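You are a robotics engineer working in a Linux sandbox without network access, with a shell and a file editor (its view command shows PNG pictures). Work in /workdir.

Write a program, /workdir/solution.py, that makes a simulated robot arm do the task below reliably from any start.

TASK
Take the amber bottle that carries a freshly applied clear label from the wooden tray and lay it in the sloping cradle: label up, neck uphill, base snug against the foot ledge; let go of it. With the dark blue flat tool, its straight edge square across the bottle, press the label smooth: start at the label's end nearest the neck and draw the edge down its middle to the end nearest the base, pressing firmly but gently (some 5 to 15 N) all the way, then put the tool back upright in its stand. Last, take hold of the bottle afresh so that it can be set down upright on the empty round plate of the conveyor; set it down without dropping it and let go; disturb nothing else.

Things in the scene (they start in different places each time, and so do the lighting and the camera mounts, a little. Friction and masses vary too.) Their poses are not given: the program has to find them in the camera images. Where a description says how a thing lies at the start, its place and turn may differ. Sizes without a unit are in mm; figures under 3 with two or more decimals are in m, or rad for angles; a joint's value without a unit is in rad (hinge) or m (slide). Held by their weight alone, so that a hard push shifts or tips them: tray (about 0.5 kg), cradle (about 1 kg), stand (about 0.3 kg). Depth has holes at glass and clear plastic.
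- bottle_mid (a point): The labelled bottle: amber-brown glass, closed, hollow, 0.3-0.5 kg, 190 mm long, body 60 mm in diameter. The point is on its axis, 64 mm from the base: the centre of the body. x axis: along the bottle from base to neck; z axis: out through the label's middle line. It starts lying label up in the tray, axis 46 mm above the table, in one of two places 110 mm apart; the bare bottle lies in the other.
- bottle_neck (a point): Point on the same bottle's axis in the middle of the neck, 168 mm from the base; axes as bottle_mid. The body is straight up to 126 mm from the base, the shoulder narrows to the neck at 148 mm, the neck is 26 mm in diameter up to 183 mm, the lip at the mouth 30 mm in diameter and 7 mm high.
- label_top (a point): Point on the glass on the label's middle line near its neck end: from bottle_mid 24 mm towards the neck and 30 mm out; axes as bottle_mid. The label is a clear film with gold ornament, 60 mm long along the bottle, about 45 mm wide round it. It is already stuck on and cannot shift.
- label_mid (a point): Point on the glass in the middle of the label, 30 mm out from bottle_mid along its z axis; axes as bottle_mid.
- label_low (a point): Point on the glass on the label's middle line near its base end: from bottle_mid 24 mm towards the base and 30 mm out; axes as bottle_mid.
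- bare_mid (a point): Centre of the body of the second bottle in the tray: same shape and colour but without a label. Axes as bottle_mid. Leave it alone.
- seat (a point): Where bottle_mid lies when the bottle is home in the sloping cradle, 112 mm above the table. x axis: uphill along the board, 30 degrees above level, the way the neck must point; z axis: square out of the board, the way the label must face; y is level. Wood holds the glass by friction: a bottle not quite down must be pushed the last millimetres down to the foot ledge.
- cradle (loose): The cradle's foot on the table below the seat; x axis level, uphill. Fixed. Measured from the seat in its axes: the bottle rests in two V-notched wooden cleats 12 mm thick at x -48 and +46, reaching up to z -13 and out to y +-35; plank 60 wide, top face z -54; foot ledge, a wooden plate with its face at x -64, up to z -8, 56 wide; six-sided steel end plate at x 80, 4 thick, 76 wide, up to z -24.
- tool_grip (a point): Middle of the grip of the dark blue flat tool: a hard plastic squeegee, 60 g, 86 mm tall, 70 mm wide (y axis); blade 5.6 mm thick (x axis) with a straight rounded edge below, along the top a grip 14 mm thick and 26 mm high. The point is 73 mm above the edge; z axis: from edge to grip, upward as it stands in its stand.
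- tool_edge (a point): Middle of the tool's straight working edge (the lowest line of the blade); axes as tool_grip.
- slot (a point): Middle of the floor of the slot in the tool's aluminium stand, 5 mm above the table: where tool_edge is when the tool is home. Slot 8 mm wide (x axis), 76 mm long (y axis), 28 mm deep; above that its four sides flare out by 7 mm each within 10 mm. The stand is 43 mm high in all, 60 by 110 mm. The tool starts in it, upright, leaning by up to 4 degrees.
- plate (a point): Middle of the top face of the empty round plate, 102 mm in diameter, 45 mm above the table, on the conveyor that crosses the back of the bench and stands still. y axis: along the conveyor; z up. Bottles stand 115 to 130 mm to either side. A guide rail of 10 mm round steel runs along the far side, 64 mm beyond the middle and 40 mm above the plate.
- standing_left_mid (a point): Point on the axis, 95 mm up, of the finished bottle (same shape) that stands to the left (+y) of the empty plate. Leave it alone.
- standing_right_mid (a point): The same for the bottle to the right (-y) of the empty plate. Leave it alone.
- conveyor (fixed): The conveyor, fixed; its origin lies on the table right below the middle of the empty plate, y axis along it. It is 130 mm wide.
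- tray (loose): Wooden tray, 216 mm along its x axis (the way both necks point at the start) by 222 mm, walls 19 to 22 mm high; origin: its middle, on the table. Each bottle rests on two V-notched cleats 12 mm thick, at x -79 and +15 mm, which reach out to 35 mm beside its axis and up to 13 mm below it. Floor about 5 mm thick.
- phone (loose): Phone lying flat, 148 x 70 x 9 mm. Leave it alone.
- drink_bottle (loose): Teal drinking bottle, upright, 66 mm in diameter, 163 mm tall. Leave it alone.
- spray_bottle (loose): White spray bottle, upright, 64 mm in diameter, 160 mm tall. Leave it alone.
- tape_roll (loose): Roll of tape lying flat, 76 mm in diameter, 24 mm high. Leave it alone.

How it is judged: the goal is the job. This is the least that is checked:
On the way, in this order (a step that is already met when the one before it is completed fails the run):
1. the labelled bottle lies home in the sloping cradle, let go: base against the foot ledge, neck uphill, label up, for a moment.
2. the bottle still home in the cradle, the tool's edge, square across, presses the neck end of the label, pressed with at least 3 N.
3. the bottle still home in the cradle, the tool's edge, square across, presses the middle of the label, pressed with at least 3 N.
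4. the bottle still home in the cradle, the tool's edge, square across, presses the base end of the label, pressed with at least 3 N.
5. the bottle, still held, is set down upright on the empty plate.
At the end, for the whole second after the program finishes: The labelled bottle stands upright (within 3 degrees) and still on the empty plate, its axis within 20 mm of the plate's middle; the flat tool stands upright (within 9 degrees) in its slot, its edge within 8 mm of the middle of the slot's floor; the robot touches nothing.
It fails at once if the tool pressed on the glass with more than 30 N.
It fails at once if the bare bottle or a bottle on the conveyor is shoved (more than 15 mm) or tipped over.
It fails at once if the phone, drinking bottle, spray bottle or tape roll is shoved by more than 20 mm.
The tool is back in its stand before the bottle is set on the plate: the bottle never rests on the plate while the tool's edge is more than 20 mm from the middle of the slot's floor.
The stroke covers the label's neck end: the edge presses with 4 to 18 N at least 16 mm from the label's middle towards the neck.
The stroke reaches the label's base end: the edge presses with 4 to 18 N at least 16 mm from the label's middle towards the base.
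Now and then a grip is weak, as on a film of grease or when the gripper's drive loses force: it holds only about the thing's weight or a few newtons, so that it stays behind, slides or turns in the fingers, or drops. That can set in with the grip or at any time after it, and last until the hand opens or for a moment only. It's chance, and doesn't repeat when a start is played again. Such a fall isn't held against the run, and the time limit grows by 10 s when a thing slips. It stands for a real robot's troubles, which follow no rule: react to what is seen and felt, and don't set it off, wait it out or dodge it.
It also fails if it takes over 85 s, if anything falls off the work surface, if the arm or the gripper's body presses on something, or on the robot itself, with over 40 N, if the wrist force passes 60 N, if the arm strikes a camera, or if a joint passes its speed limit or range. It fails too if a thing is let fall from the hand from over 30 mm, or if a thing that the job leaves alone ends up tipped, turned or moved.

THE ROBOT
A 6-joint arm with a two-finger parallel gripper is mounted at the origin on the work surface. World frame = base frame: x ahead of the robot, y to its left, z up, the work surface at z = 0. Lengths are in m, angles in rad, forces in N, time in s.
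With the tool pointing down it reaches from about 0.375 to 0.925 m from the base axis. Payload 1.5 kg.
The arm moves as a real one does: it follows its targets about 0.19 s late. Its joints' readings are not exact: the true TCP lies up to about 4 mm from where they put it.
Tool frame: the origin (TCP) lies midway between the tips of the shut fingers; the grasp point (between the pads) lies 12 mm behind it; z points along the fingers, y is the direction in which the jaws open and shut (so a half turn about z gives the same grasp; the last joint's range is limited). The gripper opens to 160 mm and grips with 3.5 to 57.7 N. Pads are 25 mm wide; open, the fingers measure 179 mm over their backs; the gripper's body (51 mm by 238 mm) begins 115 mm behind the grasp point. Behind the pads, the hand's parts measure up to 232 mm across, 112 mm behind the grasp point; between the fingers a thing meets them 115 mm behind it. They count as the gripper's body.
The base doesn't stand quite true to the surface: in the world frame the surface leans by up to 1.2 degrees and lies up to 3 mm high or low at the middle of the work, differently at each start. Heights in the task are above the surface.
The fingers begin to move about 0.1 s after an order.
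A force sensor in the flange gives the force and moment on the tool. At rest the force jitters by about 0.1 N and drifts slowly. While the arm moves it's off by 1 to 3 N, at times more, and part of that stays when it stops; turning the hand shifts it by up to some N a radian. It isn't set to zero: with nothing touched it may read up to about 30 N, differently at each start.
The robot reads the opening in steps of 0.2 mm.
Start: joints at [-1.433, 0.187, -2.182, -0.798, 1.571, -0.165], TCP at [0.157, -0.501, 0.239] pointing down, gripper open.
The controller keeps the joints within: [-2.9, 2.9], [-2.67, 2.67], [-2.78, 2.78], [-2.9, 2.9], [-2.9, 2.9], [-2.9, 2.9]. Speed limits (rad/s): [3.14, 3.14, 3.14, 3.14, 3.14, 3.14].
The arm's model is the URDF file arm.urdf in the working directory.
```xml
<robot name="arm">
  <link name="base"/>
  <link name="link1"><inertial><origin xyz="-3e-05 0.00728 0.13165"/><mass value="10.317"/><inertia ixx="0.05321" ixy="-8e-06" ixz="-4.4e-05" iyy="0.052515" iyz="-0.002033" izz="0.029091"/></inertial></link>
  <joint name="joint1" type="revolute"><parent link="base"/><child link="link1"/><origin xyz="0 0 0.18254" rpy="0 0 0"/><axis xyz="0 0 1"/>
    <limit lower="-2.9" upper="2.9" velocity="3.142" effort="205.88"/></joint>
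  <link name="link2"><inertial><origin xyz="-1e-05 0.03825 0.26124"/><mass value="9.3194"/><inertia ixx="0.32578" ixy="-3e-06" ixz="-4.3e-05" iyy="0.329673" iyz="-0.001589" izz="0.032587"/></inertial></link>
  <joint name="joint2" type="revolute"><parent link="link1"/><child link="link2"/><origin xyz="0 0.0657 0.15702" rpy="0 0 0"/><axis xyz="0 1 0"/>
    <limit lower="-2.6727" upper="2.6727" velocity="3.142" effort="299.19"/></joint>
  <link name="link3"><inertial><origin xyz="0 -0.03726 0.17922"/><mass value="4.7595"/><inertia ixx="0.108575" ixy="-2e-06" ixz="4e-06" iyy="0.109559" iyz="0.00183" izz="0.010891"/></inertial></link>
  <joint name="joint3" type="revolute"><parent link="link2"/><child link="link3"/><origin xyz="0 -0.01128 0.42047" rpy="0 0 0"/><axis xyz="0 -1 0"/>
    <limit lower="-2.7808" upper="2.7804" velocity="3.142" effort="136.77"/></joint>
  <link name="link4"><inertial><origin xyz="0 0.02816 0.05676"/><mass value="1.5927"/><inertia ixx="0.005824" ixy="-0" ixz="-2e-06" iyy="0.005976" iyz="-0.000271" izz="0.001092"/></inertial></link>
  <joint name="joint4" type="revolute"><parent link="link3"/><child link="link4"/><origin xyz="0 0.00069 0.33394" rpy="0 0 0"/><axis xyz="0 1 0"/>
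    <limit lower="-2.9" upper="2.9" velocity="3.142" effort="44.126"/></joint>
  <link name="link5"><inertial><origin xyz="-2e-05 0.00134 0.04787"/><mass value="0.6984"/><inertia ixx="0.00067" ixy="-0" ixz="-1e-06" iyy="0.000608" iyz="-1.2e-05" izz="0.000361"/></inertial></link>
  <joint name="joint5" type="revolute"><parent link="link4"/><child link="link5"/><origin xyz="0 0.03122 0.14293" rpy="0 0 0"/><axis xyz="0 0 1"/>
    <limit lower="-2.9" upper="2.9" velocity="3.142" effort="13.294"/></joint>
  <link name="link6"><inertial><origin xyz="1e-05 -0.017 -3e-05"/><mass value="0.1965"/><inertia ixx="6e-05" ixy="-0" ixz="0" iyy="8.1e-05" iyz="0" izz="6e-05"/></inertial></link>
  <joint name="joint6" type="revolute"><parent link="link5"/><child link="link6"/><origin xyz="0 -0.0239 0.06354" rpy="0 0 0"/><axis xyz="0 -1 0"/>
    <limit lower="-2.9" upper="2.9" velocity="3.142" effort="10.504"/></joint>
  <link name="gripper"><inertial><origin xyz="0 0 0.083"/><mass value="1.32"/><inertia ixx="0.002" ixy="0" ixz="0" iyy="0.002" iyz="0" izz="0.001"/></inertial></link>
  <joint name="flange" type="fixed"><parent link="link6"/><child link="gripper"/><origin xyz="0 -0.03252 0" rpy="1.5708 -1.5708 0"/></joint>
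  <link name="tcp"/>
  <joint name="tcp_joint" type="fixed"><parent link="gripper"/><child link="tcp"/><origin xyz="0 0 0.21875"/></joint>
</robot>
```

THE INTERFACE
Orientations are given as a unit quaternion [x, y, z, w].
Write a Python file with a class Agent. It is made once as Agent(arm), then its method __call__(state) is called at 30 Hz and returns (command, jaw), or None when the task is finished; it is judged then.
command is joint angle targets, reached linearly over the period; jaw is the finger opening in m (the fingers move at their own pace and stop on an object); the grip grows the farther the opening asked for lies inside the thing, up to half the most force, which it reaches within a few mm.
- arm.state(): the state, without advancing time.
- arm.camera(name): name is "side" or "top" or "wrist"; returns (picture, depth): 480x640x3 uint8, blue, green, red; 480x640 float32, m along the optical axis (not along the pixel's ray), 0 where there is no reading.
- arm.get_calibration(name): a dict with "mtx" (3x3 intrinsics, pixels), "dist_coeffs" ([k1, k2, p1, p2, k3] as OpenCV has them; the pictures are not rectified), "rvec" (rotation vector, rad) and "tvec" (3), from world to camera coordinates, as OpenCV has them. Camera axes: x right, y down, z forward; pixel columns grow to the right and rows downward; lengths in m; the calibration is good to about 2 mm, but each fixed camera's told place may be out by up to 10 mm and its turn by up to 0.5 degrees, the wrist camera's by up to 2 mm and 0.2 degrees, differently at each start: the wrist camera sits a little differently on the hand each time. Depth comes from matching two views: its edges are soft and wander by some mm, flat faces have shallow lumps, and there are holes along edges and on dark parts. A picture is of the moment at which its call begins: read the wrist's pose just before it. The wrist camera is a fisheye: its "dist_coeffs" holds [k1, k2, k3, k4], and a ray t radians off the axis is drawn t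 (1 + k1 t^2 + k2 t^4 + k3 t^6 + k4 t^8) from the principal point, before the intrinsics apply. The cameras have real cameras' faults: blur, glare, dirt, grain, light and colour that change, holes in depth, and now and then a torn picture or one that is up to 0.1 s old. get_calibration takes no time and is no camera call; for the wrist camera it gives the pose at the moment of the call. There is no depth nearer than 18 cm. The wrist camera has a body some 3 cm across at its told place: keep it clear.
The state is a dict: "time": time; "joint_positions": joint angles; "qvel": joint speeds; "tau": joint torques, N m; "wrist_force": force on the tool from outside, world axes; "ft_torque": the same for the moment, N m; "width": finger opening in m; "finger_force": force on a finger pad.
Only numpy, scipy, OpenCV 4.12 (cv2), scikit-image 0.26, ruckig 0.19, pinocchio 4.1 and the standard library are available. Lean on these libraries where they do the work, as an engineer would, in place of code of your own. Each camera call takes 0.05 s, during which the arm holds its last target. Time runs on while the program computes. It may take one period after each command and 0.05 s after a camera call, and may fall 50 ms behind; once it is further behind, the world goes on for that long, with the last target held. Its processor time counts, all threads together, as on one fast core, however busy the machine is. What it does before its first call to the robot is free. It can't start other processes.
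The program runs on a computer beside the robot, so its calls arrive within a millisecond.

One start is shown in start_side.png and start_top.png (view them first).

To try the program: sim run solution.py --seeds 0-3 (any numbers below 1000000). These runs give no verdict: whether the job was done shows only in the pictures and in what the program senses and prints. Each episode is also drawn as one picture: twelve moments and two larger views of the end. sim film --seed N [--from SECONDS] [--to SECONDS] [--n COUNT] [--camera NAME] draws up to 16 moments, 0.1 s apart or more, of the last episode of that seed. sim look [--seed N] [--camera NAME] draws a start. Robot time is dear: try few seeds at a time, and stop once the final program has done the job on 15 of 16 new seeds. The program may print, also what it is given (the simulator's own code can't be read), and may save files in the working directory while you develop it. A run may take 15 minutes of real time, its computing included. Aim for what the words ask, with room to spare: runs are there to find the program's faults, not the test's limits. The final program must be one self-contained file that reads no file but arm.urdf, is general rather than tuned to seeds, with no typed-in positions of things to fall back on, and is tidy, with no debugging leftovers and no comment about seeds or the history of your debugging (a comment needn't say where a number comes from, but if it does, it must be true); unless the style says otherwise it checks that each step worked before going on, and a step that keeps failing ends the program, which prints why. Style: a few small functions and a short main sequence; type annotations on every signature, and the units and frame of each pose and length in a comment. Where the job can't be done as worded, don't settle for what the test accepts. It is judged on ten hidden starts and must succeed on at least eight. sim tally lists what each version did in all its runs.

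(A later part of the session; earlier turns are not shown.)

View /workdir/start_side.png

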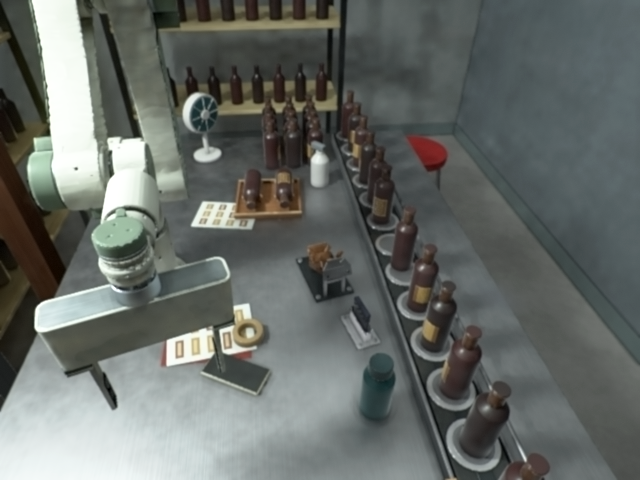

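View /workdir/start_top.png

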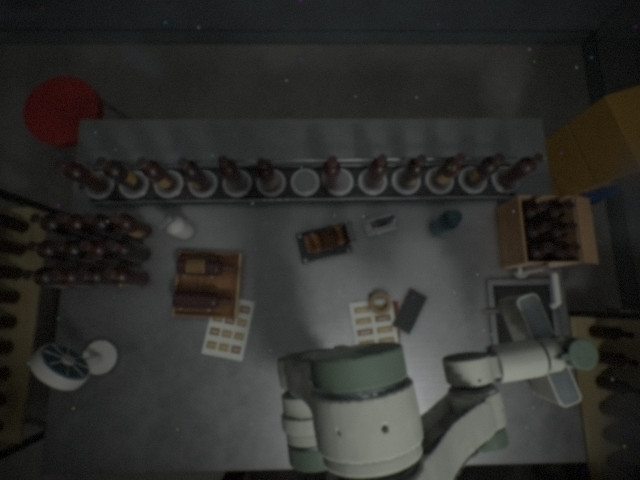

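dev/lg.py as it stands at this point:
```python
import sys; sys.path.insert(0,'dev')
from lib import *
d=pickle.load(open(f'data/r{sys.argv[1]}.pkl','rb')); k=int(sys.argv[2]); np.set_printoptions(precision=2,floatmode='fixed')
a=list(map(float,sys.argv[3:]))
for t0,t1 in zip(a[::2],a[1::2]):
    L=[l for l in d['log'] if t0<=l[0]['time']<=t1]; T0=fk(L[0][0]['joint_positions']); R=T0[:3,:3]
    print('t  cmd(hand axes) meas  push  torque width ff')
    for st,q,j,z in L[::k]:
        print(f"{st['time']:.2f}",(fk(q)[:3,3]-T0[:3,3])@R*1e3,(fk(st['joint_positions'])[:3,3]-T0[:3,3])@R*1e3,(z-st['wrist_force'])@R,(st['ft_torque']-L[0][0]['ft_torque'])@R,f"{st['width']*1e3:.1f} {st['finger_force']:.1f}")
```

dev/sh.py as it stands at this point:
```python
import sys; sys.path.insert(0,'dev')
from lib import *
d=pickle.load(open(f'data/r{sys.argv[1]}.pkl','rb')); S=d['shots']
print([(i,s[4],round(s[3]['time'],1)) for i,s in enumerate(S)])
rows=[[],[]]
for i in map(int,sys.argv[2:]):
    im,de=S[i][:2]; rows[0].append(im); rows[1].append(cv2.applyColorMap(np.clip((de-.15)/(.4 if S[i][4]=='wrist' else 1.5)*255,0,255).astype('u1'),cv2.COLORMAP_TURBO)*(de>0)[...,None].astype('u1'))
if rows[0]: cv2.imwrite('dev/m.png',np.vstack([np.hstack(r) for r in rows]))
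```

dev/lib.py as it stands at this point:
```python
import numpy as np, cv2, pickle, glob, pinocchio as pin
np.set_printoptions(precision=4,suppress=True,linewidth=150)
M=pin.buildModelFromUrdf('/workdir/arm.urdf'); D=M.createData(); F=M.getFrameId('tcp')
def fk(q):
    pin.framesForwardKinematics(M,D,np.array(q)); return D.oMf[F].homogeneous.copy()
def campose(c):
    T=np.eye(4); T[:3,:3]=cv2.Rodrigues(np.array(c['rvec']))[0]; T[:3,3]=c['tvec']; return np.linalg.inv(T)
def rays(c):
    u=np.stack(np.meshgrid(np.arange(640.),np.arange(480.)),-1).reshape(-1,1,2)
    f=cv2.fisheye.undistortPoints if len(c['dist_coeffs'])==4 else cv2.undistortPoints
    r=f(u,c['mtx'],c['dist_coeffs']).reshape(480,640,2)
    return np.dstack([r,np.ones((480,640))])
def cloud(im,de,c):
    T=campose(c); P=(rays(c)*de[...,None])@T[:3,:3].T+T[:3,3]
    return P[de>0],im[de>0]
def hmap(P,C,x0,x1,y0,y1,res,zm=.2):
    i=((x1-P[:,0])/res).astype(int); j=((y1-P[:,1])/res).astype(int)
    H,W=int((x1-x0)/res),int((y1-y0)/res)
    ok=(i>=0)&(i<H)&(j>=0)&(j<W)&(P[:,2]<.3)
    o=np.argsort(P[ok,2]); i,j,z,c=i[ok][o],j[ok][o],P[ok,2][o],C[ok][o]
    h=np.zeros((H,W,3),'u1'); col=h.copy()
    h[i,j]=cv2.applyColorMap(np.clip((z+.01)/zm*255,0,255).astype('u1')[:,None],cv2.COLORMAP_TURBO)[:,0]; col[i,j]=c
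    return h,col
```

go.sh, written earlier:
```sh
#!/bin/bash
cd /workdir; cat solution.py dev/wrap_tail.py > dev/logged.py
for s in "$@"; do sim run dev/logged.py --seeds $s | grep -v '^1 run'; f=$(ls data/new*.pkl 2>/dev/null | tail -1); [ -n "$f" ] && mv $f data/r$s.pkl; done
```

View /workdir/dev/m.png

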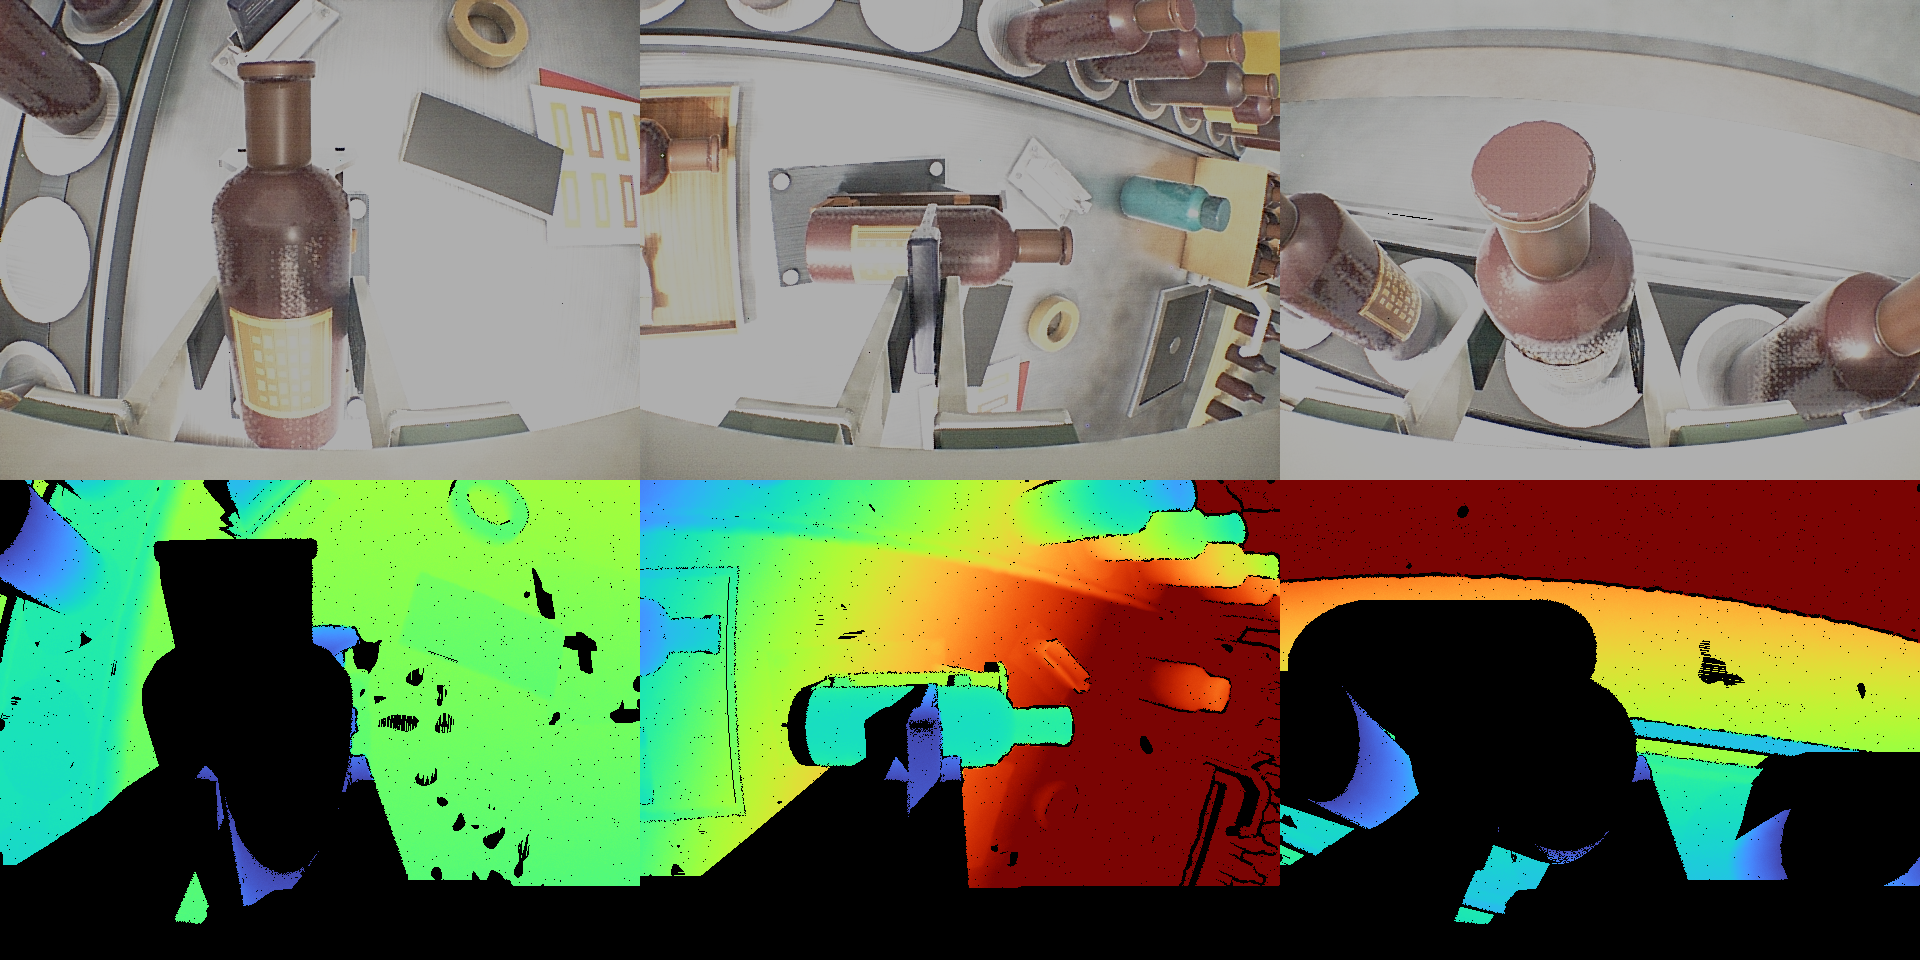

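```bash
cd /workdir; dev/go.sh 1 3 4 7 8 9 | grep -v match
```

```text
seed 1: ran (47.1 s, 1.2 s of it while the program computed)
  peaks (forces smoothed over 0.04 s; joint_speed as a share of its limit): {'wrist_N': 9.72, 'joint_speed': 0.66}
  printed:
    plate 1.3141695261001587 81 60
    cradle 12245
    gold 1.1255813953488372 0.0 [461.0, 208.4, 47.0, -2.6, 0.2, -93.0]
    choose 0.6 [11.0, -0.0, -16.7, 180.0, 10.0, 0.0] [514.2, -66.6, 111.7, -0.7, -29.9, -101.3]
    gripped 8.425 0.059432 28.847506927493676 [ 1.803   0.3246 -0.6868]
    weight [ 0.993  -2.1397  2.6172]
    ledge True 11.9083 [0.6, 0.1, 4.9, 0.0, -0.1, -0.0]
    [-3.3273 -0.024  -0.305 ]
    cleats True 13.2417 [-1.6, 0.1, 1.6, 0.1, 0.1, 0.0]
    [-1.4734  1.5973 -4.3857]
    laid 13598 1.1375968992248062 [-0.9, 1.9, 1.9, 2.0, -0.0, 0.2]
    tool 2073 3680 [1.1, 0.0, 0.0, -0.0, -0.0, 0.0]
    crowd 0.0
    gripped 19.6083 0.0138 28.75837594270706 [-0.0431 -0.1111 -0.43  ]
    label True 23.725 [0.027  0.0003 0.0284]
    stroke 25.225
    end 28.5583 [-0.0251  0.003   0.027 ]
    slot True 33.8417 [0.2, -0.1, -0.0, 0.1, 0.1, -0.0] [ 1.1955 -0.9941 -4.9795]
    tool back 2159 [-2.4, 1.0, -0.1, -0.0, -0.0, 0.1]
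    again 13680 [0.4, 2.5, 1.3, 0.0, -0.0, 0.2]
    choose 3.6 [1.4, 3.1, -10.9, -156.8, 45.6, 17.0] [687.2, 74.4, 106.4, 26.0, -89.3, -26.0]
    gripped 39.5667 0.059064 28.851739084348083 [0.1864 0.4717 3.0199]
    plate True 43.8 [0.3, 0.1, -0.4, 0.0, -0.2, 0.0]
    [ 1.1429  0.2164 -9.4345]
    final 11173 [1.5, 2.1, 0.6, 0.0, -0.0, 0.1]
seed 1 drawn, picture: /workdir/pics/film_8_1.png
seed 3: ran (49.53 s, 1.1 s of it while the program computed)
  peaks (forces smoothed over 0.04 s; joint_speed as a share of its limit): {'wrist_N': 12.54, 'joint_speed': 0.68}
  printed:
    plate 1.6102278232574463 68 100
    cradle 13505
    gold 1.0015503875968992 0.0 [338.5, 357.9, 45.1, 3.6, 0.4, -70.9]
    choose 0.4 [11.0, -0.0, -16.7, 180.0, 10.0, 0.0] [419.0, 77.3, 110.8, 1.4, -28.9, -106.7]
    gripped 8.575 0.059616 28.85005454994939 [ 0.9607  0.3413 -0.9775]
    weight [-0.2585  0.457   4.1241]
    ledge True 12.3583 [-0.8, 0.3, 4.8, 0.1, -0.1, -0.0]
    [-3.383  -0.2598 -0.497 ]
    cleats True 13.825 [-3.2, -0.2, 0.7, 0.0, 0.1, 0.0]
    [ -5.3079   4.9297 -10.9898]
    laid 14663 1.1019379844961241 [-1.5, 1.1, 2.1, -2.0, -0.0, -0.2]
    tool 2158 3659 [0.3, 0.0, 0.0, 0.0, 0.0, 0.0]
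    crowd 0.0
    gripped 20.5583 0.0138 28.83456587791443 [ 0.4045 -0.038   0.06  ]
    label True 25.0083 [0.0268 0.0004 0.0285]
    stroke 26.5083
    end 29.8417 [-0.0262  0.003   0.0277]
    slot True 35.425 [-0.6, -1.6, -0.0, 0.1, 0.0, -0.0] [ 0.9096 -1.3725 -4.3619]
    tool back 2121 [-2.8, -1.7, -0.1, 0.0, 0.0, -0.3]
    again 14479 [-1.7, 0.8, 1.8, 0.0, 0.0, -0.1]
    choose 6.5 [-0.1, -3.9, -8.7, 141.5, 49.2, -31.1] [674.8, -56.1, 113.1, 179.6, -88.3, -159.5]
    gripped 41.5667 0.059616 28.843934896649444 [-1.4324  0.1038  1.8158]
    plate True 46.2333 [-0.4, -0.3, -0.7, 0.0, -0.1, 0.1]
    [ 2.3184 -0.0896 -9.6462]
    final 9083 [1.2, -0.7, -4.0, -0.0, 0.1, -0.3]
seed 3 drawn, picture: /workdir/pics/film_9_3.png
seed 4: ran (47.48 s, 1.07 s of it while the program computed)
  peaks (forces smoothed over 0.04 s; joint_speed as a share of its limit): {'wrist_N': 11.47, 'joint_speed': 0.69}
  printed:
    plate 1.4401074647903442 79 40
    cradle 13992
    gold 1.0608527131782945 0.0 [485.3, 346.5, 47.8, -2.3, 0.5, -69.7]
    choose 1.0 [11.0, -0.0, -16.7, 180.0, 10.0, 0.0] [432.1, -5.8, 115.0, -0.4, -29.9, -94.9]
    gripped 8.4417 0.059432 28.846669086246948 [ 1.3221  0.3822 -2.3579]
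    weight [ 1.3483 -1.6895  3.3486]
    ledge True 12.1917 [1.0, 0.2, 4.9, 0.0, -0.2, -0.0]
    [-3.7768 -0.5912 -1.1386]
    cleats True 13.4917 [-1.6, -0.1, 1.6, 0.0, 0.1, 0.0]
    [-3.5181  3.7368 -9.4544]
    laid 14677 1.1275193798449612 [-1.6, 1.0, 2.0, 2.0, 0.1, -0.2]
    tool 2072 3574 [1.0, 0.0, 0.0, 0.0, 0.0, 0.0]
    crowd 0.0
    gripped 20.0583 0.0138 28.818671107292175 [ 0.3638 -0.056  -0.1331]
    label True 24.075 [0.027  0.0002 0.0289]
    stroke 25.575
    end 28.9083 [-0.0251  0.0033  0.0279]
    slot True 34.2583 [0.3, -0.1, -0.0, 0.1, 0.1, -0.0] [ 0.929  -1.3556 -4.8293]
    tool back 2208 [-1.5, 1.5, -0.2, -0.0, -0.0, 0.1]
    again 14605 [-1.5, 1.0, 1.7, -0.0, -0.0, -0.1]
    choose 1.6 [1.4, -1.6, -11.3, 168.1, 47.4, -8.8] [694.7, -5.3, 109.5, 25.6, -89.6, -25.6]
    gripped 39.825 0.059064 28.84167317301035 [ 1.3899  0.2088 -2.2349]
    plate True 44.225 [1.2, -0.1, -0.4, 0.0, -0.2, 0.0]
    [ 2.3251 -0.9312 -8.9677]
    final 10768 [1.9, 0.5, -1.2, -0.0, 0.3, 0.3]
seed 4 drawn, picture: /workdir/pics/film_10_4.png
seed 7: ran (48.13 s, 1.07 s of it while the program computed)
  peaks (forces smoothed over 0.04 s; joint_speed as a share of its limit): {'wrist_N': 9.61, 'joint_speed': 0.69}
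  printed:
    plate 1.2614352703094482 73 56
    cradle 14232
    gold 1.0263565891472868 0.0 [379.6, 281.9, 53.0, 1.9, 1.3, -81.4]
    choose 0.8 [11.0, -2.3, -16.6, 171.9, 9.9, -1.4] [432.0, 17.2, 114.7, 1.0, -28.7, -85.8]
    gripped 8.4667 0.059248 28.847453221678734 [ 0.905   0.3493 -1.1722]
    weight [ 0.4478 -0.8266  3.8566]
    ledge True 12.15 [-0.4, 0.1, 4.9, 0.0, -0.1, -0.0]
    [-2.6111 -0.3493 -0.5386]
    cleats True 13.55 [-2.6, -0.2, 0.9, 0.0, 0.1, 0.0]
    [-3.1593  2.2289 -9.3638]
    laid 14740 1.0965116279069766 [-0.6, 1.7, 1.6, -2.0, 0.0, 0.0]
    tool 2140 3560 [1.2, -0.0, 0.0, -0.0, -0.0, 0.0]
    crowd 1.446114907493981e-07
    gripped 20.0833 0.0138 28.80544424057007 [ 0.1759 -0.149  -0.4416]
    label True 24.3333 [0.027  0.0004 0.0286]
    stroke 25.8333
    end 29.1667 [-0.0249  0.003   0.0271]
    slot True 34.5833 [-1.1, -0.9, -0.0, 0.1, 0.0, -0.0] [ 0.4652 -0.5033 -3.1225]
    tool back 2153 [-2.4, -1.0, -0.2, -0.0, 0.0, 0.1]
    again 14805 [0.5, 2.4, 1.0, 0.0, -0.0, 0.1]
    choose 0.0 [1.4, -0.0, -11.4, 180.0, 48.0, 0.0] [686.5, 63.4, 115.5, 118.1, -88.5, -118.1]
    gripped 40.45 0.059616 28.84368121103762 [ 1.5864  0.3352 -1.4609]
    plate True 44.9167 [0.3, 0.1, -0.6, 0.0, -0.2, 0.0]
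    [ 1.3585 -0.0316 -9.1535]
    final 11102 [1.5, 1.3, -1.0, -0.0, 0.0, 0.2]
seed 7 drawn, picture: /workdir/pics/film_11_7.png
seed 8: ran (50.51 s, 1.04 s of it while the program computed)
  peaks (forces smoothed over 0.04 s; joint_speed as a share of its limit): {'wrist_N': 7.92, 'joint_speed': 0.69}
  printed:
    plate 1.293730616569519 66 86
    cradle 13765
    gold 1.1434108527131783 0.0 [445.1, 274.4, 47.7, -1.3, 0.3, -105.3]
    choose 2.9 [11.0, -4.6, -16.1, 163.8, 9.6, -2.8] [407.2, -117.8, 114.6, -0.3, -30.0, -85.9]
    gripped 8.7417 0.059432 28.848061859607697 [-1.168  -0.0542  1.179 ]
    weight [-0.7608 -0.9818  3.1075]
    ledge True 12.725 [-0.9, 0.1, 5.0, 0.0, -0.1, -0.0]
    [-3.3304 -0.5715 -0.4072]
    cleats True 14.2917 [-3.1, -0.2, -0.2, 0.0, 0.0, 0.0]
    [ -2.5856   1.0568 -10.3458]
    laid 14943 1.089922480620155 [-0.4, 1.9, 0.8, 1.0, -0.0, -0.0]
    tool 2216 3646 [1.4, 0.0, 0.0, 0.0, 0.0, 0.0]
    crowd 0.0
    gripped 20.925 0.0138 28.740808367729187 [-0.0098 -0.389  -0.3172]
    label True 25.8083 [0.0271 0.0004 0.0284]
    stroke 27.3083
    end 30.6417 [-0.0266  0.0014  0.0159]
    slot False 36.725 [0.1, 0.1, 4.4, -0.0, -0.0, 0.0] [-0.1731 -0.0279 -0.81  ]
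    tool back 2254 [-1.2, -4.1, -0.4, 0.0, 0.0, -0.3]
    again 14711 [-0.9, 1.2, 0.5, -0.0, 0.1, 0.1]
    choose 0.8 [1.4, 1.6, -11.3, -168.1, 47.4, 8.8] [681.5, 80.6, 109.5, 43.0, -89.7, -43.0]
    gripped 42.6583 0.059248 28.85001629590988 [ 1.5441  0.6786 -0.8382]
    plate True 47.2917 [-0.8, 0.0, -0.5, 0.0, -0.2, 0.0]
    [ 1.0573 -0.0387 -9.4359]
    final 11126 [1.0, 1.0, -1.2, 0.0, -0.2, 0.2]
seed 8 drawn, picture: /workdir/pics/film_12_8.png
seed 9: ran (47.8 s, 1.1 s of it while the program computed)
  peaks (forces smoothed over 0.04 s; joint_speed as a share of its limit): {'wrist_N': 10.56, 'joint_speed': 0.68}
  printed:
    plate 0.9683635830879211 56 34
    cradle 13782
    gold 1.1186046511627907 0.0 [456.2, 326.2, 46.2, -1.6, 0.2, -65.1]
    choose 0.7 [11.0, -0.0, -16.7, 180.0, 10.0, 0.0] [507.1, -6.3, 113.6, -0.6, -30.2, -75.1]
    gripped 8.2667 0.059616 28.84776852313779 [-0.9497 -0.7421  0.8551]
    weight [ 0.5811 -0.0799  3.4131]
    ledge True 12.1167 [-0.4, 0.1, 5.0, 0.0, -0.1, -0.0]
    [-4.3707 -0.0216 -1.1586]
    cleats True 13.5167 [-2.9, 0.8, 1.5, 0.2, 0.1, -0.0]
    [ -3.1414   2.6224 -13.6787]
    laid 14799 1.084108527131783 [-1.5, 0.7, 1.1, -0.0, -0.1, 0.3]
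    tool 2011 3606 [1.5, -0.0, -0.0, 0.0, 0.0, 0.0]
    crowd 0.0
    gripped 20.05 0.013984 28.531315326690674 [ 0.2943 -0.515  -0.2428]
    label True 24.1 [0.0271 0.0003 0.0297]
    stroke 25.6
    end 28.9333 [-0.0235  0.0027  0.0289]
    slot True 34.3167 [0.5, 0.1, 0.0, 0.1, 0.0, -0.0] [ 0.1528 -0.2374 -2.5901]
    tool back 2094 [-0.2, 2.3, -0.5, 0.0, -0.0, 0.0]
    again 14689 [-1.3, 0.8, 1.0, 0.0, -0.0, 0.3]
    choose 0.0 [1.4, -0.0, -11.4, 180.0, 48.0, 0.0] [691.9, -45.4, 109.1, -32.6, -89.4, 32.6]
    gripped 40.0167 0.059616 28.85020926783909 [-0.8308 -0.4172  0.7718]
    plate True 44.6167 [-0.4, 0.0, -0.3, 0.0, -0.2, 0.0]
    [ 1.8723 -0.0457 -8.6128]
    final 11114 [0.8, -0.7, -2.1, -0.0, -0.2, 0.1]
seed 9 drawn, picture: /workdir/pics/film_13_9.png
```

```bash
cd /workdir; python3 dev/lg.py 8 5 25.5 30.8; python3 dev/sh.py 8 7 8 9; python3 dev/lg.py 9 2 11.7 14.2
```

View /workdir/dev/m.png

```text
t  cmd(hand axes) meas  push  torque width ff
25.51 [-0.04 -0.05  1.30] [0.00 0.00 0.00] [0.21 0.64 0.39] [0.00 0.00 0.00] 14.0 12.4
25.68 [-0.04 -0.05  2.30] [ 0.00 -0.01  1.01] [ 0.20 -0.23  0.11] [-0.00 -0.01  0.01] 14.0 12.4
25.84 [-0.04 -0.05  2.88] [0.37 0.05 1.71] [0.05 0.34 1.98] [ 0.04 -0.01  0.02] 14.0 12.4
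26.01 [-0.04 -0.05  3.36] [0.15 0.01 2.58] [ 0.06 -0.09  1.97] [ 0.02 -0.00  0.02] 14.0 12.4
26.18 [-0.04 -0.05  3.83] [0.07 0.02 3.13] [ 0.43 -0.10  1.91] [0.02 0.01 0.01] 14.0 12.4
26.34 [-0.04 -0.05  4.31] [0.03 0.01 3.64] [-0.17  0.34  2.00] [ 0.02 -0.02  0.02] 14.0 12.4
26.51 [-0.04 -0.05  4.78] [-0.01  0.01  4.15] [-0.49  0.10  2.18] [-0.00 -0.01  0.01] 14.0 12.4
26.68 [-0.04 -0.05  5.25] [-0.01 -0.00  4.64] [-0.15  0.09  1.87] [-0.01 -0.01  0.00] 14.0 12.4
26.84 [-0.04 -0.05  5.72] [-0.01 -0.01  5.10] [-0.05  0.19  1.70] [-0.03  0.00  0.01] 14.0 12.4
27.01 [-0.04 -0.05  6.19] [-0.02 -0.00  5.58] [ 0.22 -0.03  1.96] [-0.02 -0.01  0.01] 14.0 12.4
27.18 [-0.04 -0.05  6.67] [-0.02 -0.02  6.06] [0.07 0.05 1.99] [-0.04 -0.02  0.00] 14.0 12.4
27.34 [-0.04 -1.25  7.14] [-0.02 -0.02  6.53] [-0.03  0.25  1.95] [-0.05 -0.01  0.01] 14.0 12.4
27.51 [-0.04 -4.25  7.61] [-0.10 -0.29  7.18] [-0.19 -0.24  2.08] [-0.14  0.01  0.01] 14.0 12.4
27.68 [-0.04 -7.25  8.09] [-0.17 -3.04  7.76] [ 0.03 -0.47  2.05] [-0.15 -0.02  0.02] 14.0 12.4
27.84 [ -0.05 -10.25   8.57] [-0.07 -6.29  8.09] [-0.07 -0.26  1.72] [-0.14 -0.01  0.02] 14.0 12.4
28.01 [ -0.05 -13.25   9.05] [ 0.00 -9.39  8.45] [ 0.28 -0.17  1.68] [-0.15 -0.00  0.00] 14.0 12.4
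28.18 [ -0.05 -16.25   9.54] [  0.01 -12.40   8.91] [ 0.31 -0.73  1.89] [-0.14 -0.00  0.00] 14.0 12.4
28.34 [ -0.05 -19.24  10.04] [  0.01 -15.39   9.38] [ 0.22 -0.66  1.51] [-0.14 -0.00 -0.01] 14.0 12.4
28.51 [ -0.06 -22.24  10.54] [  0.01 -18.38   9.89] [-0.03 -0.53  1.23] [-0.14 -0.01  0.01] 14.0 12.4
28.68 [ -0.06 -25.24  11.03] [ -0.01 -21.39  10.40] [ 0.34 -0.35  1.94] [-0.13 -0.00  0.01] 14.0 12.4
28.84 [ -0.06 -28.24  11.53] [ -0.02 -24.38  10.90] [ 0.31 -0.61  1.86] [-0.13  0.00  0.00] 14.0 12.4
29.01 [ -0.06 -31.24  12.02] [ -0.01 -27.38  11.39] [-0.17 -0.67  1.63] [-0.14 -0.01  0.00] 14.0 12.4
29.18 [ -0.07 -34.24  12.52] [ -0.01 -30.38  11.88] [-0.04 -0.56  1.62] [-0.14 -0.00 -0.00] 14.0 12.4
29.34 [ -0.07 -37.24  13.02] [ -0.02 -33.38  12.38] [-0.09 -0.37  1.68] [-0.14  0.01  0.00] 14.0 12.4
29.51 [ -0.07 -40.24  13.54] [ -0.02 -36.38  12.88] [ 0.59 -0.59  1.11] [-0.15 -0.00  0.01] 14.0 12.4
29.68 [ -0.07 -43.24  14.05] [ -0.02 -39.38  13.39] [ 0.28 -1.03  1.28] [-0.14 -0.00 -0.01] 14.0 12.4
29.84 [ -0.08 -46.24  14.47] [  0.32 -41.96  13.61] [ 0.35 -1.22  3.24] [-0.29 -0.04  0.01] 13.8 28.8
30.01 [ -0.08 -49.24  14.75] [  0.66 -44.57  13.78] [ 0.41 -2.05  5.84] [-0.51 -0.03 -0.00] 13.8 28.9
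30.18 [ -0.08 -52.24  14.87] [  0.92 -47.17  13.89] [ 0.16 -2.64  7.69] [-0.68 -0.05  0.00] 13.8 28.9
30.34 [ -0.08 -55.24  14.97] [  1.10 -49.91  13.94] [ 0.15 -2.82  7.87] [-0.77  0.00  0.01] 13.8 28.9
30.51 [ -0.08 -55.24  14.97] [  1.16 -52.66  13.98] [-0.09 -2.42  8.04] [-0.77 -0.00  0.01] 13.8 28.9
30.68 [ -0.08 -55.24  14.28] [  1.16 -53.96  13.99] [-0.47 -1.63  8.14] [-0.57  0.02  0.00] 13.8 28.9
[(0, 'top', 0.0), (1, 'wrist', 3.3), (2, 'wrist', 4.8), (3, 'wrist', 6.5), (4, 'wrist', 11.3), (5, 'wrist', 16.8), (6, 'wrist', 18.9), (7, 'wrist', 24.3), (8, 'wrist', 33.5), (9, 'wrist', 38.6), (10, 'wrist', 40.5), (11, 'wrist', 45.8), (12, 'side', 45.8), (13, 'wrist', 49.2)]
t  cmd(hand axes) meas  push  torque width ff
11.72 [-1.71  0.06  0.32] [0.00 0.00 0.00] [-0.61 -0.01 -0.21] [0.00 0.00 0.00] 59.6 28.8
11.78 [-2.23  0.06  0.41] [-0.53  0.01  0.10] [-0.49 -0.37 -0.09] [0.01 0.02 0.00] 59.6 28.8
11.85 [-2.76  0.06  0.50] [-1.05  0.03  0.20] [-0.47 -0.27 -0.16] [0.01 0.02 0.01] 59.6 28.8
11.92 [-3.28  0.06  0.60] [-1.59  0.03  0.28] [-0.86 -0.38 -0.32] [-0.00  0.01  0.01] 59.6 28.8
11.98 [-3.81  0.06  0.69] [-2.11  0.03  0.39] [-0.63  0.07 -0.23] [-0.01  0.01  0.01] 59.6 28.8
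12.05 [-4.33  0.06  0.78] [-2.26  0.04  0.41] [-1.38 -0.35 -0.19] [-0.03  0.17  0.02] 59.6 28.8
12.12 [-4.33  0.06  0.78] [-2.30 -0.02  0.40] [-1.83 -0.30  0.25] [-0.07  0.38  0.01] 59.6 28.8
12.18 [-4.33  0.06  0.78] [-2.33 -0.08  0.38] [-2.92 -0.50  1.02] [-0.09  0.60  0.01] 59.6 28.8
12.25 [-4.33  0.06  0.78] [-2.35 -0.10  0.38] [-3.76 -0.44  1.01] [-0.13  0.77  0.03] 59.6 28.8
12.32 [-4.33  0.06  0.78] [-2.47 -0.12  0.39] [-4.12 -0.42  1.28] [-0.11  0.85  0.04] 59.6 28.8
12.38 [-4.33  0.06  0.78] [-3.21 -0.25  0.43] [-3.51  0.16  1.46] [-0.04  0.69  0.03] 59.6 28.8
12.45 [-4.33  0.06  0.78] [-3.68 -0.24  0.49] [-3.31 -0.11  1.46] [0.01 0.66 0.04] 59.6 28.8
12.52 [-4.33  0.06  0.78] [-3.68 -0.25  0.48] [-3.89  0.03  1.57] [0.00 0.72 0.03] 59.6 28.8
12.58 [-4.33  0.06  0.78] [-3.68 -0.26  0.47] [-4.20 -0.05  1.65] [0.02 0.77 0.04] 59.6 28.8
12.65 [-4.26  0.06  1.17] [-3.70 -0.24  0.48] [-4.33 -0.18  1.53] [0.02 0.81 0.03] 59.6 28.8
12.72 [-4.19  0.06  1.57] [-3.69 -0.25  0.48] [-4.51  0.05  1.77] [0.01 0.86 0.03] 59.6 28.8
12.78 [-4.12  0.06  1.96] [-3.85 -0.22  0.66] [-4.62 -0.04  1.81] [0.04 0.85 0.04] 59.6 28.8
12.85 [-4.05  0.06  2.36] [-4.48 -0.06  1.13] [-3.81 -0.13  1.44] [0.04 0.72 0.02] 59.6 28.8
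12.92 [-3.98  0.06  2.75] [-4.76  0.08  1.56] [-4.05  0.09  1.65] [0.06 0.69 0.02] 59.6 28.8
12.98 [-3.92  0.06  3.14] [-4.69  0.07  1.88] [-4.17 -0.29  1.74] [-0.00  0.77  0.03] 59.6 28.8
13.05 [-3.85  0.06  3.54] [-4.65 -0.01  2.15] [-4.34 -0.36  1.89] [-0.02  0.85  0.04] 59.6 28.8
13.12 [-3.78  0.06  3.93] [-4.57 -0.05  2.51] [-4.40 -0.16  1.70] [0.02 0.81 0.04] 59.6 28.8
13.18 [-3.71  0.06  4.33] [-4.50 -0.00  2.95] [-4.22  0.12  1.58] [0.04 0.76 0.06] 59.6 28.8
13.25 [-3.64  0.06  4.72] [-4.40  0.05  3.41] [-4.10 -0.21  1.23] [0.05 0.71 0.06] 59.6 28.8
13.32 [-3.57  0.06  5.11] [-4.36 -0.16  3.67] [-3.45  0.19  2.49] [0.09 0.61 0.02] 59.6 28.8
13.38 [-3.50  0.06  5.51] [-4.32 -0.36  3.92] [-2.85  0.55  3.20] [ 0.19  0.53 -0.00] 59.6 28.8
13.45 [-3.43  0.06  5.90] [-4.27 -0.57  4.15] [-2.34  1.21  4.22] [ 0.30  0.45 -0.02] 59.6 28.8
13.52 [-3.43  0.06  5.90] [-4.24 -0.77  4.38] [-1.89  0.59  7.08] [ 0.11  0.28 -0.03] 59.6 28.8
13.58 [-3.43  0.06  5.90] [-4.20 -0.82  4.48] [-0.69 -2.03 11.96] [-0.45  0.11 -0.05] 59.6 28.8
13.65 [-3.43  0.06  5.90] [-4.12 -0.90  4.54] [-0.50 -2.27 13.26] [-0.58  0.08 -0.05] 59.6 28.8
13.72 [-3.43  0.06  5.90] [-3.94 -1.00  4.60] [-1.03 -1.94 13.14] [-0.51  0.10 -0.06] 59.6 28.8
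13.78 [-3.43  0.06  5.90] [-3.92 -1.00  4.61] [-0.75 -2.23 13.79] [-0.61  0.09 -0.06] 59.6 28.8
13.85 [-3.43  0.06  5.90] [-3.93 -1.01  4.62] [-0.76 -2.46 13.78] [-0.65  0.08 -0.06] 59.6 28.8
13.92 [-3.43  0.06  5.90] [-3.93 -1.01  4.62] [-1.15 -2.46 13.87] [-0.66  0.06 -0.06] 59.6 28.8
13.98 [-3.43  0.06  5.90] [-3.92 -1.01  4.62] [-0.75 -2.63 13.80] [-0.68  0.06 -0.04] 59.6 28.8
14.05 [-3.43  0.06  5.90] [-3.93 -1.02  4.61] [-0.79 -2.77 13.93] [-0.67  0.07 -0.05] 59.6 28.8
14.12 [-3.43  0.06  5.90] [-3.94 -1.02  4.62] [-0.67 -2.83 13.77] [-0.67  0.06 -0.06] 59.6 28.8
14.18 [-3.43  0.06  5.90] [-3.88 -0.05  5.70] [-1.80 -0.05  3.36] [-0.03  0.37  0.00] 66.4 0.0
```

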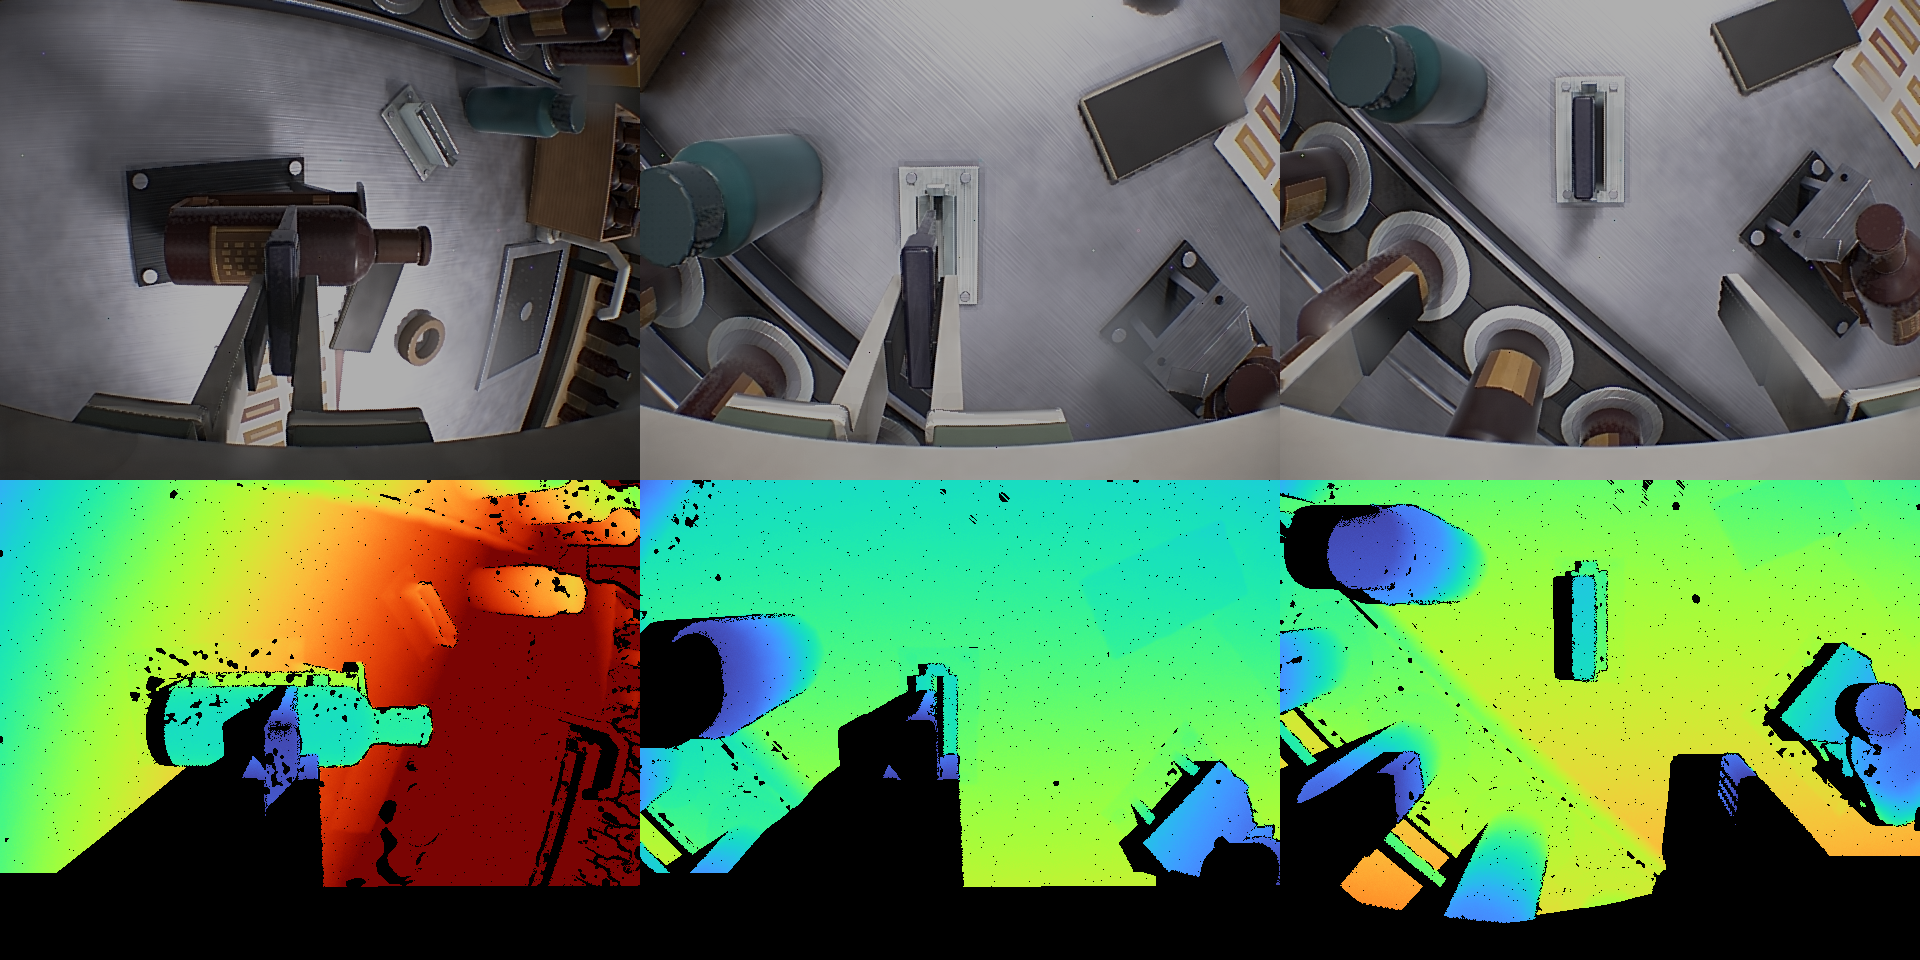

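```bash
cd /workdir; cat > dev/ff.py <<'E'
import sys; sys.path.insert(0,'dev')
from lib import *
for s in sys.argv[1:]:
    d=pickle.load(open(f'data/r{s}.pkl','rb')); out=[]; last=None
    for st,q,j,z in d['log']:
        f=st['finger_force']
        if last is None or abs(f-last)>3: out.append(f"{st['time']:.2f}:{f:.0f}/{st['width']*1e3:.1f}"); last=f
    print(s,' '.join(out))
E
python3 dev/ff.py 0 1 3 4 7 8 9; dev/go.sh 10 11 12 13 14 15 | grep -E "seed|peaks|Stop|choose|laid|end|slot|final|Error|crowd|gold|cradle" | grep -v drawn;  python3 dev/ff.py 10 11 12 13 14 15
```

```text
0 0.00:0/159.9 8.04:29/59.6 14.03:0/61.8 19.96:29/13.8 34.99:0/16.2 40.52:29/59.2 45.69:0/61.5
1 0.00:0/159.9 8.32:29/59.6 13.88:0/61.8 19.51:29/13.8 33.98:0/16.2 39.47:29/59.1 44.27:0/61.3
3 0.00:0/159.9 8.47:29/59.6 14.46:0/61.8 20.46:29/13.8 35.56:0/16.2 41.47:29/59.6 46.70:0/61.8
4 0.00:0/159.9 8.34:29/59.6 14.12:0/61.8 19.96:29/13.8 34.39:0/16.2 39.73:29/59.1 44.69:0/61.3
7 0.00:0/159.9 8.37:29/59.2 14.18:0/61.5 19.98:29/13.8 34.72:0/16.2 40.35:29/59.6 45.38:0/61.8
8 0.00:0/159.9 8.64:29/59.4 14.93:0/61.6 20.82:29/13.8 21.93:19/14.0 21.96:14/14.0 29.71:29/13.8 36.86:0/16.0 42.56:29/59.4 47.76:0/61.6
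9 0.00:0/159.9 8.17:29/59.6 14.15:0/61.8 19.95:29/14.0 34.45:0/16.2 39.92:29/59.6 45.08:0/61.8
seed 10: ran (47.18 s, 0.97 s of it while the program computed)
  peaks (forces smoothed over 0.04 s; joint_speed as a share of its limit): {'wrist_N': 9.33, 'joint_speed': 0.67}
    cradle 12692
    gold 1.1372093023255814 0.0 [392.2, 257.9, 50.4, 1.7, 1.1, -71.8]
    choose 0.8 [11.0, -2.3, -16.6, 171.9, 9.9, -1.4] [435.1, -116.8, 113.0, -0.6, -29.5, -95.3]
    laid 14037 1.124031007751938 [-1.4, 1.7, 2.3, 1.0, 0.1, -0.1]
    crowd 0.0
    end 28.975 [-0.0241  0.0028  0.0272]
    slot True 34.125 [-0.0, -0.1, -0.1, 0.0, 0.1, -0.0] [ 0.1184  0.3735 -3.4915]
    choose 0.8 [1.4, 1.6, -11.3, -168.1, 47.4, 8.8] [696.7, -60.2, 107.8, 59.2, -89.3, -59.2]
    final 10848 [0.9, 1.5, 0.5, 0.0, 0.1, 0.3]
seed 11: ran (48.25 s, 1.12 s of it while the program computed)
  peaks (forces smoothed over 0.04 s; joint_speed as a share of its limit): {'wrist_N': 13.39, 'joint_speed': 0.7}
    cradle 13197
    gold 1.1038759689922482 0.0 [381.4, 358.3, 41.0, 0.6, 0.3, -99.3]
    choose 0.8 [11.0, -2.3, -16.6, 171.9, 9.9, -1.4] [423.9, 46.1, 108.5, 0.6, -30.2, -77.8]
    laid 13726 1.1054263565891473 [-0.3, 0.9, 1.5, 0.0, 0.1, 0.1]
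    crowd 0.0
    end 29.2917 [-0.0245  0.0029  0.0269]
    slot True 34.6417 [0.1, -1.0, 0.0, 0.1, 0.0, -0.0] [ 1.9148 -1.0636 -3.513 ]
    choose 0.0 [1.4, -0.0, -11.4, 180.0, 48.0, 0.0] [674.9, -5.7, 108.5, -165.9, -89.4, 165.9]
    final 11106 [0.8, -1.0, -5.5, 0.0, -0.1, 0.4]
seed 12: ran (47.64 s, 1.11 s of it while the program computed)
  peaks (forces smoothed over 0.04 s; joint_speed as a share of its limit): {'wrist_N': 12.26, 'joint_speed': 0.69}
    cradle 12440
    gold 1.1406976744186046 0.0 [388.4, 346.8, 46.0, 2.1, -0.0, -93.1]
    choose 0.8 [11.0, -2.3, -16.6, 171.9, 9.9, -1.4] [426.0, -8.5, 115.2, 1.3, -30.2, -93.8]
    laid 14136 1.0953488372093023 [-1.2, 1.9, 2.4, -2.0, 0.0, -0.2]
    crowd 0.0
    end 29.0 [-0.0251  0.0031  0.0286]
    slot True 34.25 [0.8, -1.2, -0.1, 0.1, 0.1, -0.0] [ 1.316  -0.995  -4.8727]
    choose 7.8 [1.4, -1.6, -11.3, 168.1, 47.4, -8.8] [677.8, 77.3, 115.7, -170.5, -88.9, 170.5]
    final 10104 [1.0, 0.9, -1.9, -0.0, 0.2, 0.1]
seed 13: ran (47.34 s, 1.14 s of it while the program computed)
  peaks (forces smoothed over 0.04 s; joint_speed as a share of its limit): {'wrist_N': 9.51, 'joint_speed': 0.68}
    cradle 14011
    gold 1.1434108527131783 0.0 [462.1, 185.2, 49.1, -2.5, 0.5, -106.8]
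    choose 0.4 [11.0, -0.0, -16.7, 180.0, 10.0, 0.0] [485.3, -85.4, 113.3, -0.4, -29.5, -73.6]
    laid 14478 1.1104651162790697 [-0.8, 0.6, 1.5, 2.0, 0.0, -0.1]
    crowd 0.0
    end 28.975 [-0.0236  0.0023  0.0278]
    slot True 34.225 [-0.0, -0.0, -0.0, 0.1, 0.1, -0.0] [ 0.102  -0.8545 -2.3523]
    choose 0.2 [1.4, -0.0, -11.4, 180.0, 48.0, 0.0] [691.8, 55.2, 109.2, 45.9, -89.4, -45.9]
    final 10758 [1.4, -0.6, -1.9, -0.0, -0.1, 0.0]
seed 14: ran (48.18 s, 0.94 s of it while the program computed)
  peaks (forces smoothed over 0.04 s; joint_speed as a share of its limit): {'wrist_N': 10.23, 'joint_speed': 0.69}
    cradle 13963
    gold 1.110077519379845 0.0 [474.3, 326.0, 45.5, -2.1, -0.1, -84.4]
    choose 1.8 [14.0, -0.0, -17.0, 180.0, -0.0, 0.0] [421.5, 1.6, 112.7, 1.0, -30.0, -102.2]
    laid 14552 1.082170542635659 [-1.0, 1.3, 1.6, 2.0, 0.1, -0.1]
    crowd 0.0
    end 29.1417 [-0.0261  0.003   0.0272]
    slot True 34.3917 [1.3, -0.5, 0.0, 0.0, 0.1, -0.0] [-0.1974  0.2657 -3.0065]
    choose 2.1 [1.4, -1.6, -11.3, 168.1, 47.4, -8.8] [691.2, -31.6, 113.3, -166.2, -89.1, 166.2]
    final 11059 [0.8, -0.4, -1.0, 0.0, 0.2, 0.4]
seed 15: ran (49.58 s, 1.01 s of it while the program computed)
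  peaks (forces smoothed over 0.04 s; joint_speed as a share of its limit): {'wrist_N': 59.95, 'joint_speed': 0.68}
    cradle 13383
    gold 1.1255813953488372 0.0 [365.2, 392.7, 52.7, 2.1, 1.2, -62.5]
    choose 0.8 [11.0, -2.3, -16.6, 171.9, 9.9, -1.4] [467.4, -121.2, 111.0, 0.5, -28.7, -98.9]
    laid 14007 1.1151162790697675 [-1.9, 1.7, 1.8, 2.0, 0.1, -0.1]
    crowd 0.18048278640069454
    end 30.4083 [-0.0243  0.0028  0.0281]
    slot True 35.4917 [-1.0, -0.7, -0.1, 0.1, 0.0, -0.0] [ 0.46   -0.6249 -2.86  ]
    choose 0.5 [1.4, -0.0, -11.4, 180.0, 48.0, 0.0] [689.9, 47.3, 112.0, 112.3, -88.5, -112.2]
    final 10365 [0.7, 3.0, -1.2, -0.0, 0.4, 0.2]
10 0.00:0/159.9 8.18:8/63.5 8.21:29/59.2 13.96:0/61.5 19.66:29/13.8 34.26:0/16.2 39.59:6/63.5 39.62:29/59.2 44.46:0/61.6
11 0.00:0/159.9 8.19:29/59.1 14.18:0/61.5 20.07:29/14.0 34.77:0/16.2 40.31:29/59.6 41.11:22/59.4 41.14:29/59.1 45.44:0/61.5
12 0.00:0/159.9 8.50:29/59.2 14.35:0/61.6 20.08:29/13.8 34.38:0/16.2 39.73:29/59.2 44.89:0/61.6
13 0.00:0/159.9 8.44:29/59.6 14.19:0/61.8 19.93:29/14.0 34.36:0/16.2 39.46:29/59.6 44.59:0/61.8
14 0.00:0/159.9 8.28:29/59.6 14.26:0/61.8 20.23:29/14.0 34.52:0/16.2 40.23:29/59.1 45.42:0/61.5
15 0.00:0/159.9 8.78:5/63.5 8.81:29/59.2 15.06:0/61.5 18.34:6/159.9 18.38:14/159.7 18.44:20/159.5 19.49:16/157.1 19.52:7/152.7 19.56:0/147.2 21.29:29/13.8 35.62:0/16.2 36.89:5/159.9 37.12:8/159.9 38.41:4/159.9 38.48:1/159.9 41.52:4/63.5 41.56:29/59.6 46.83:0/61.8
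```

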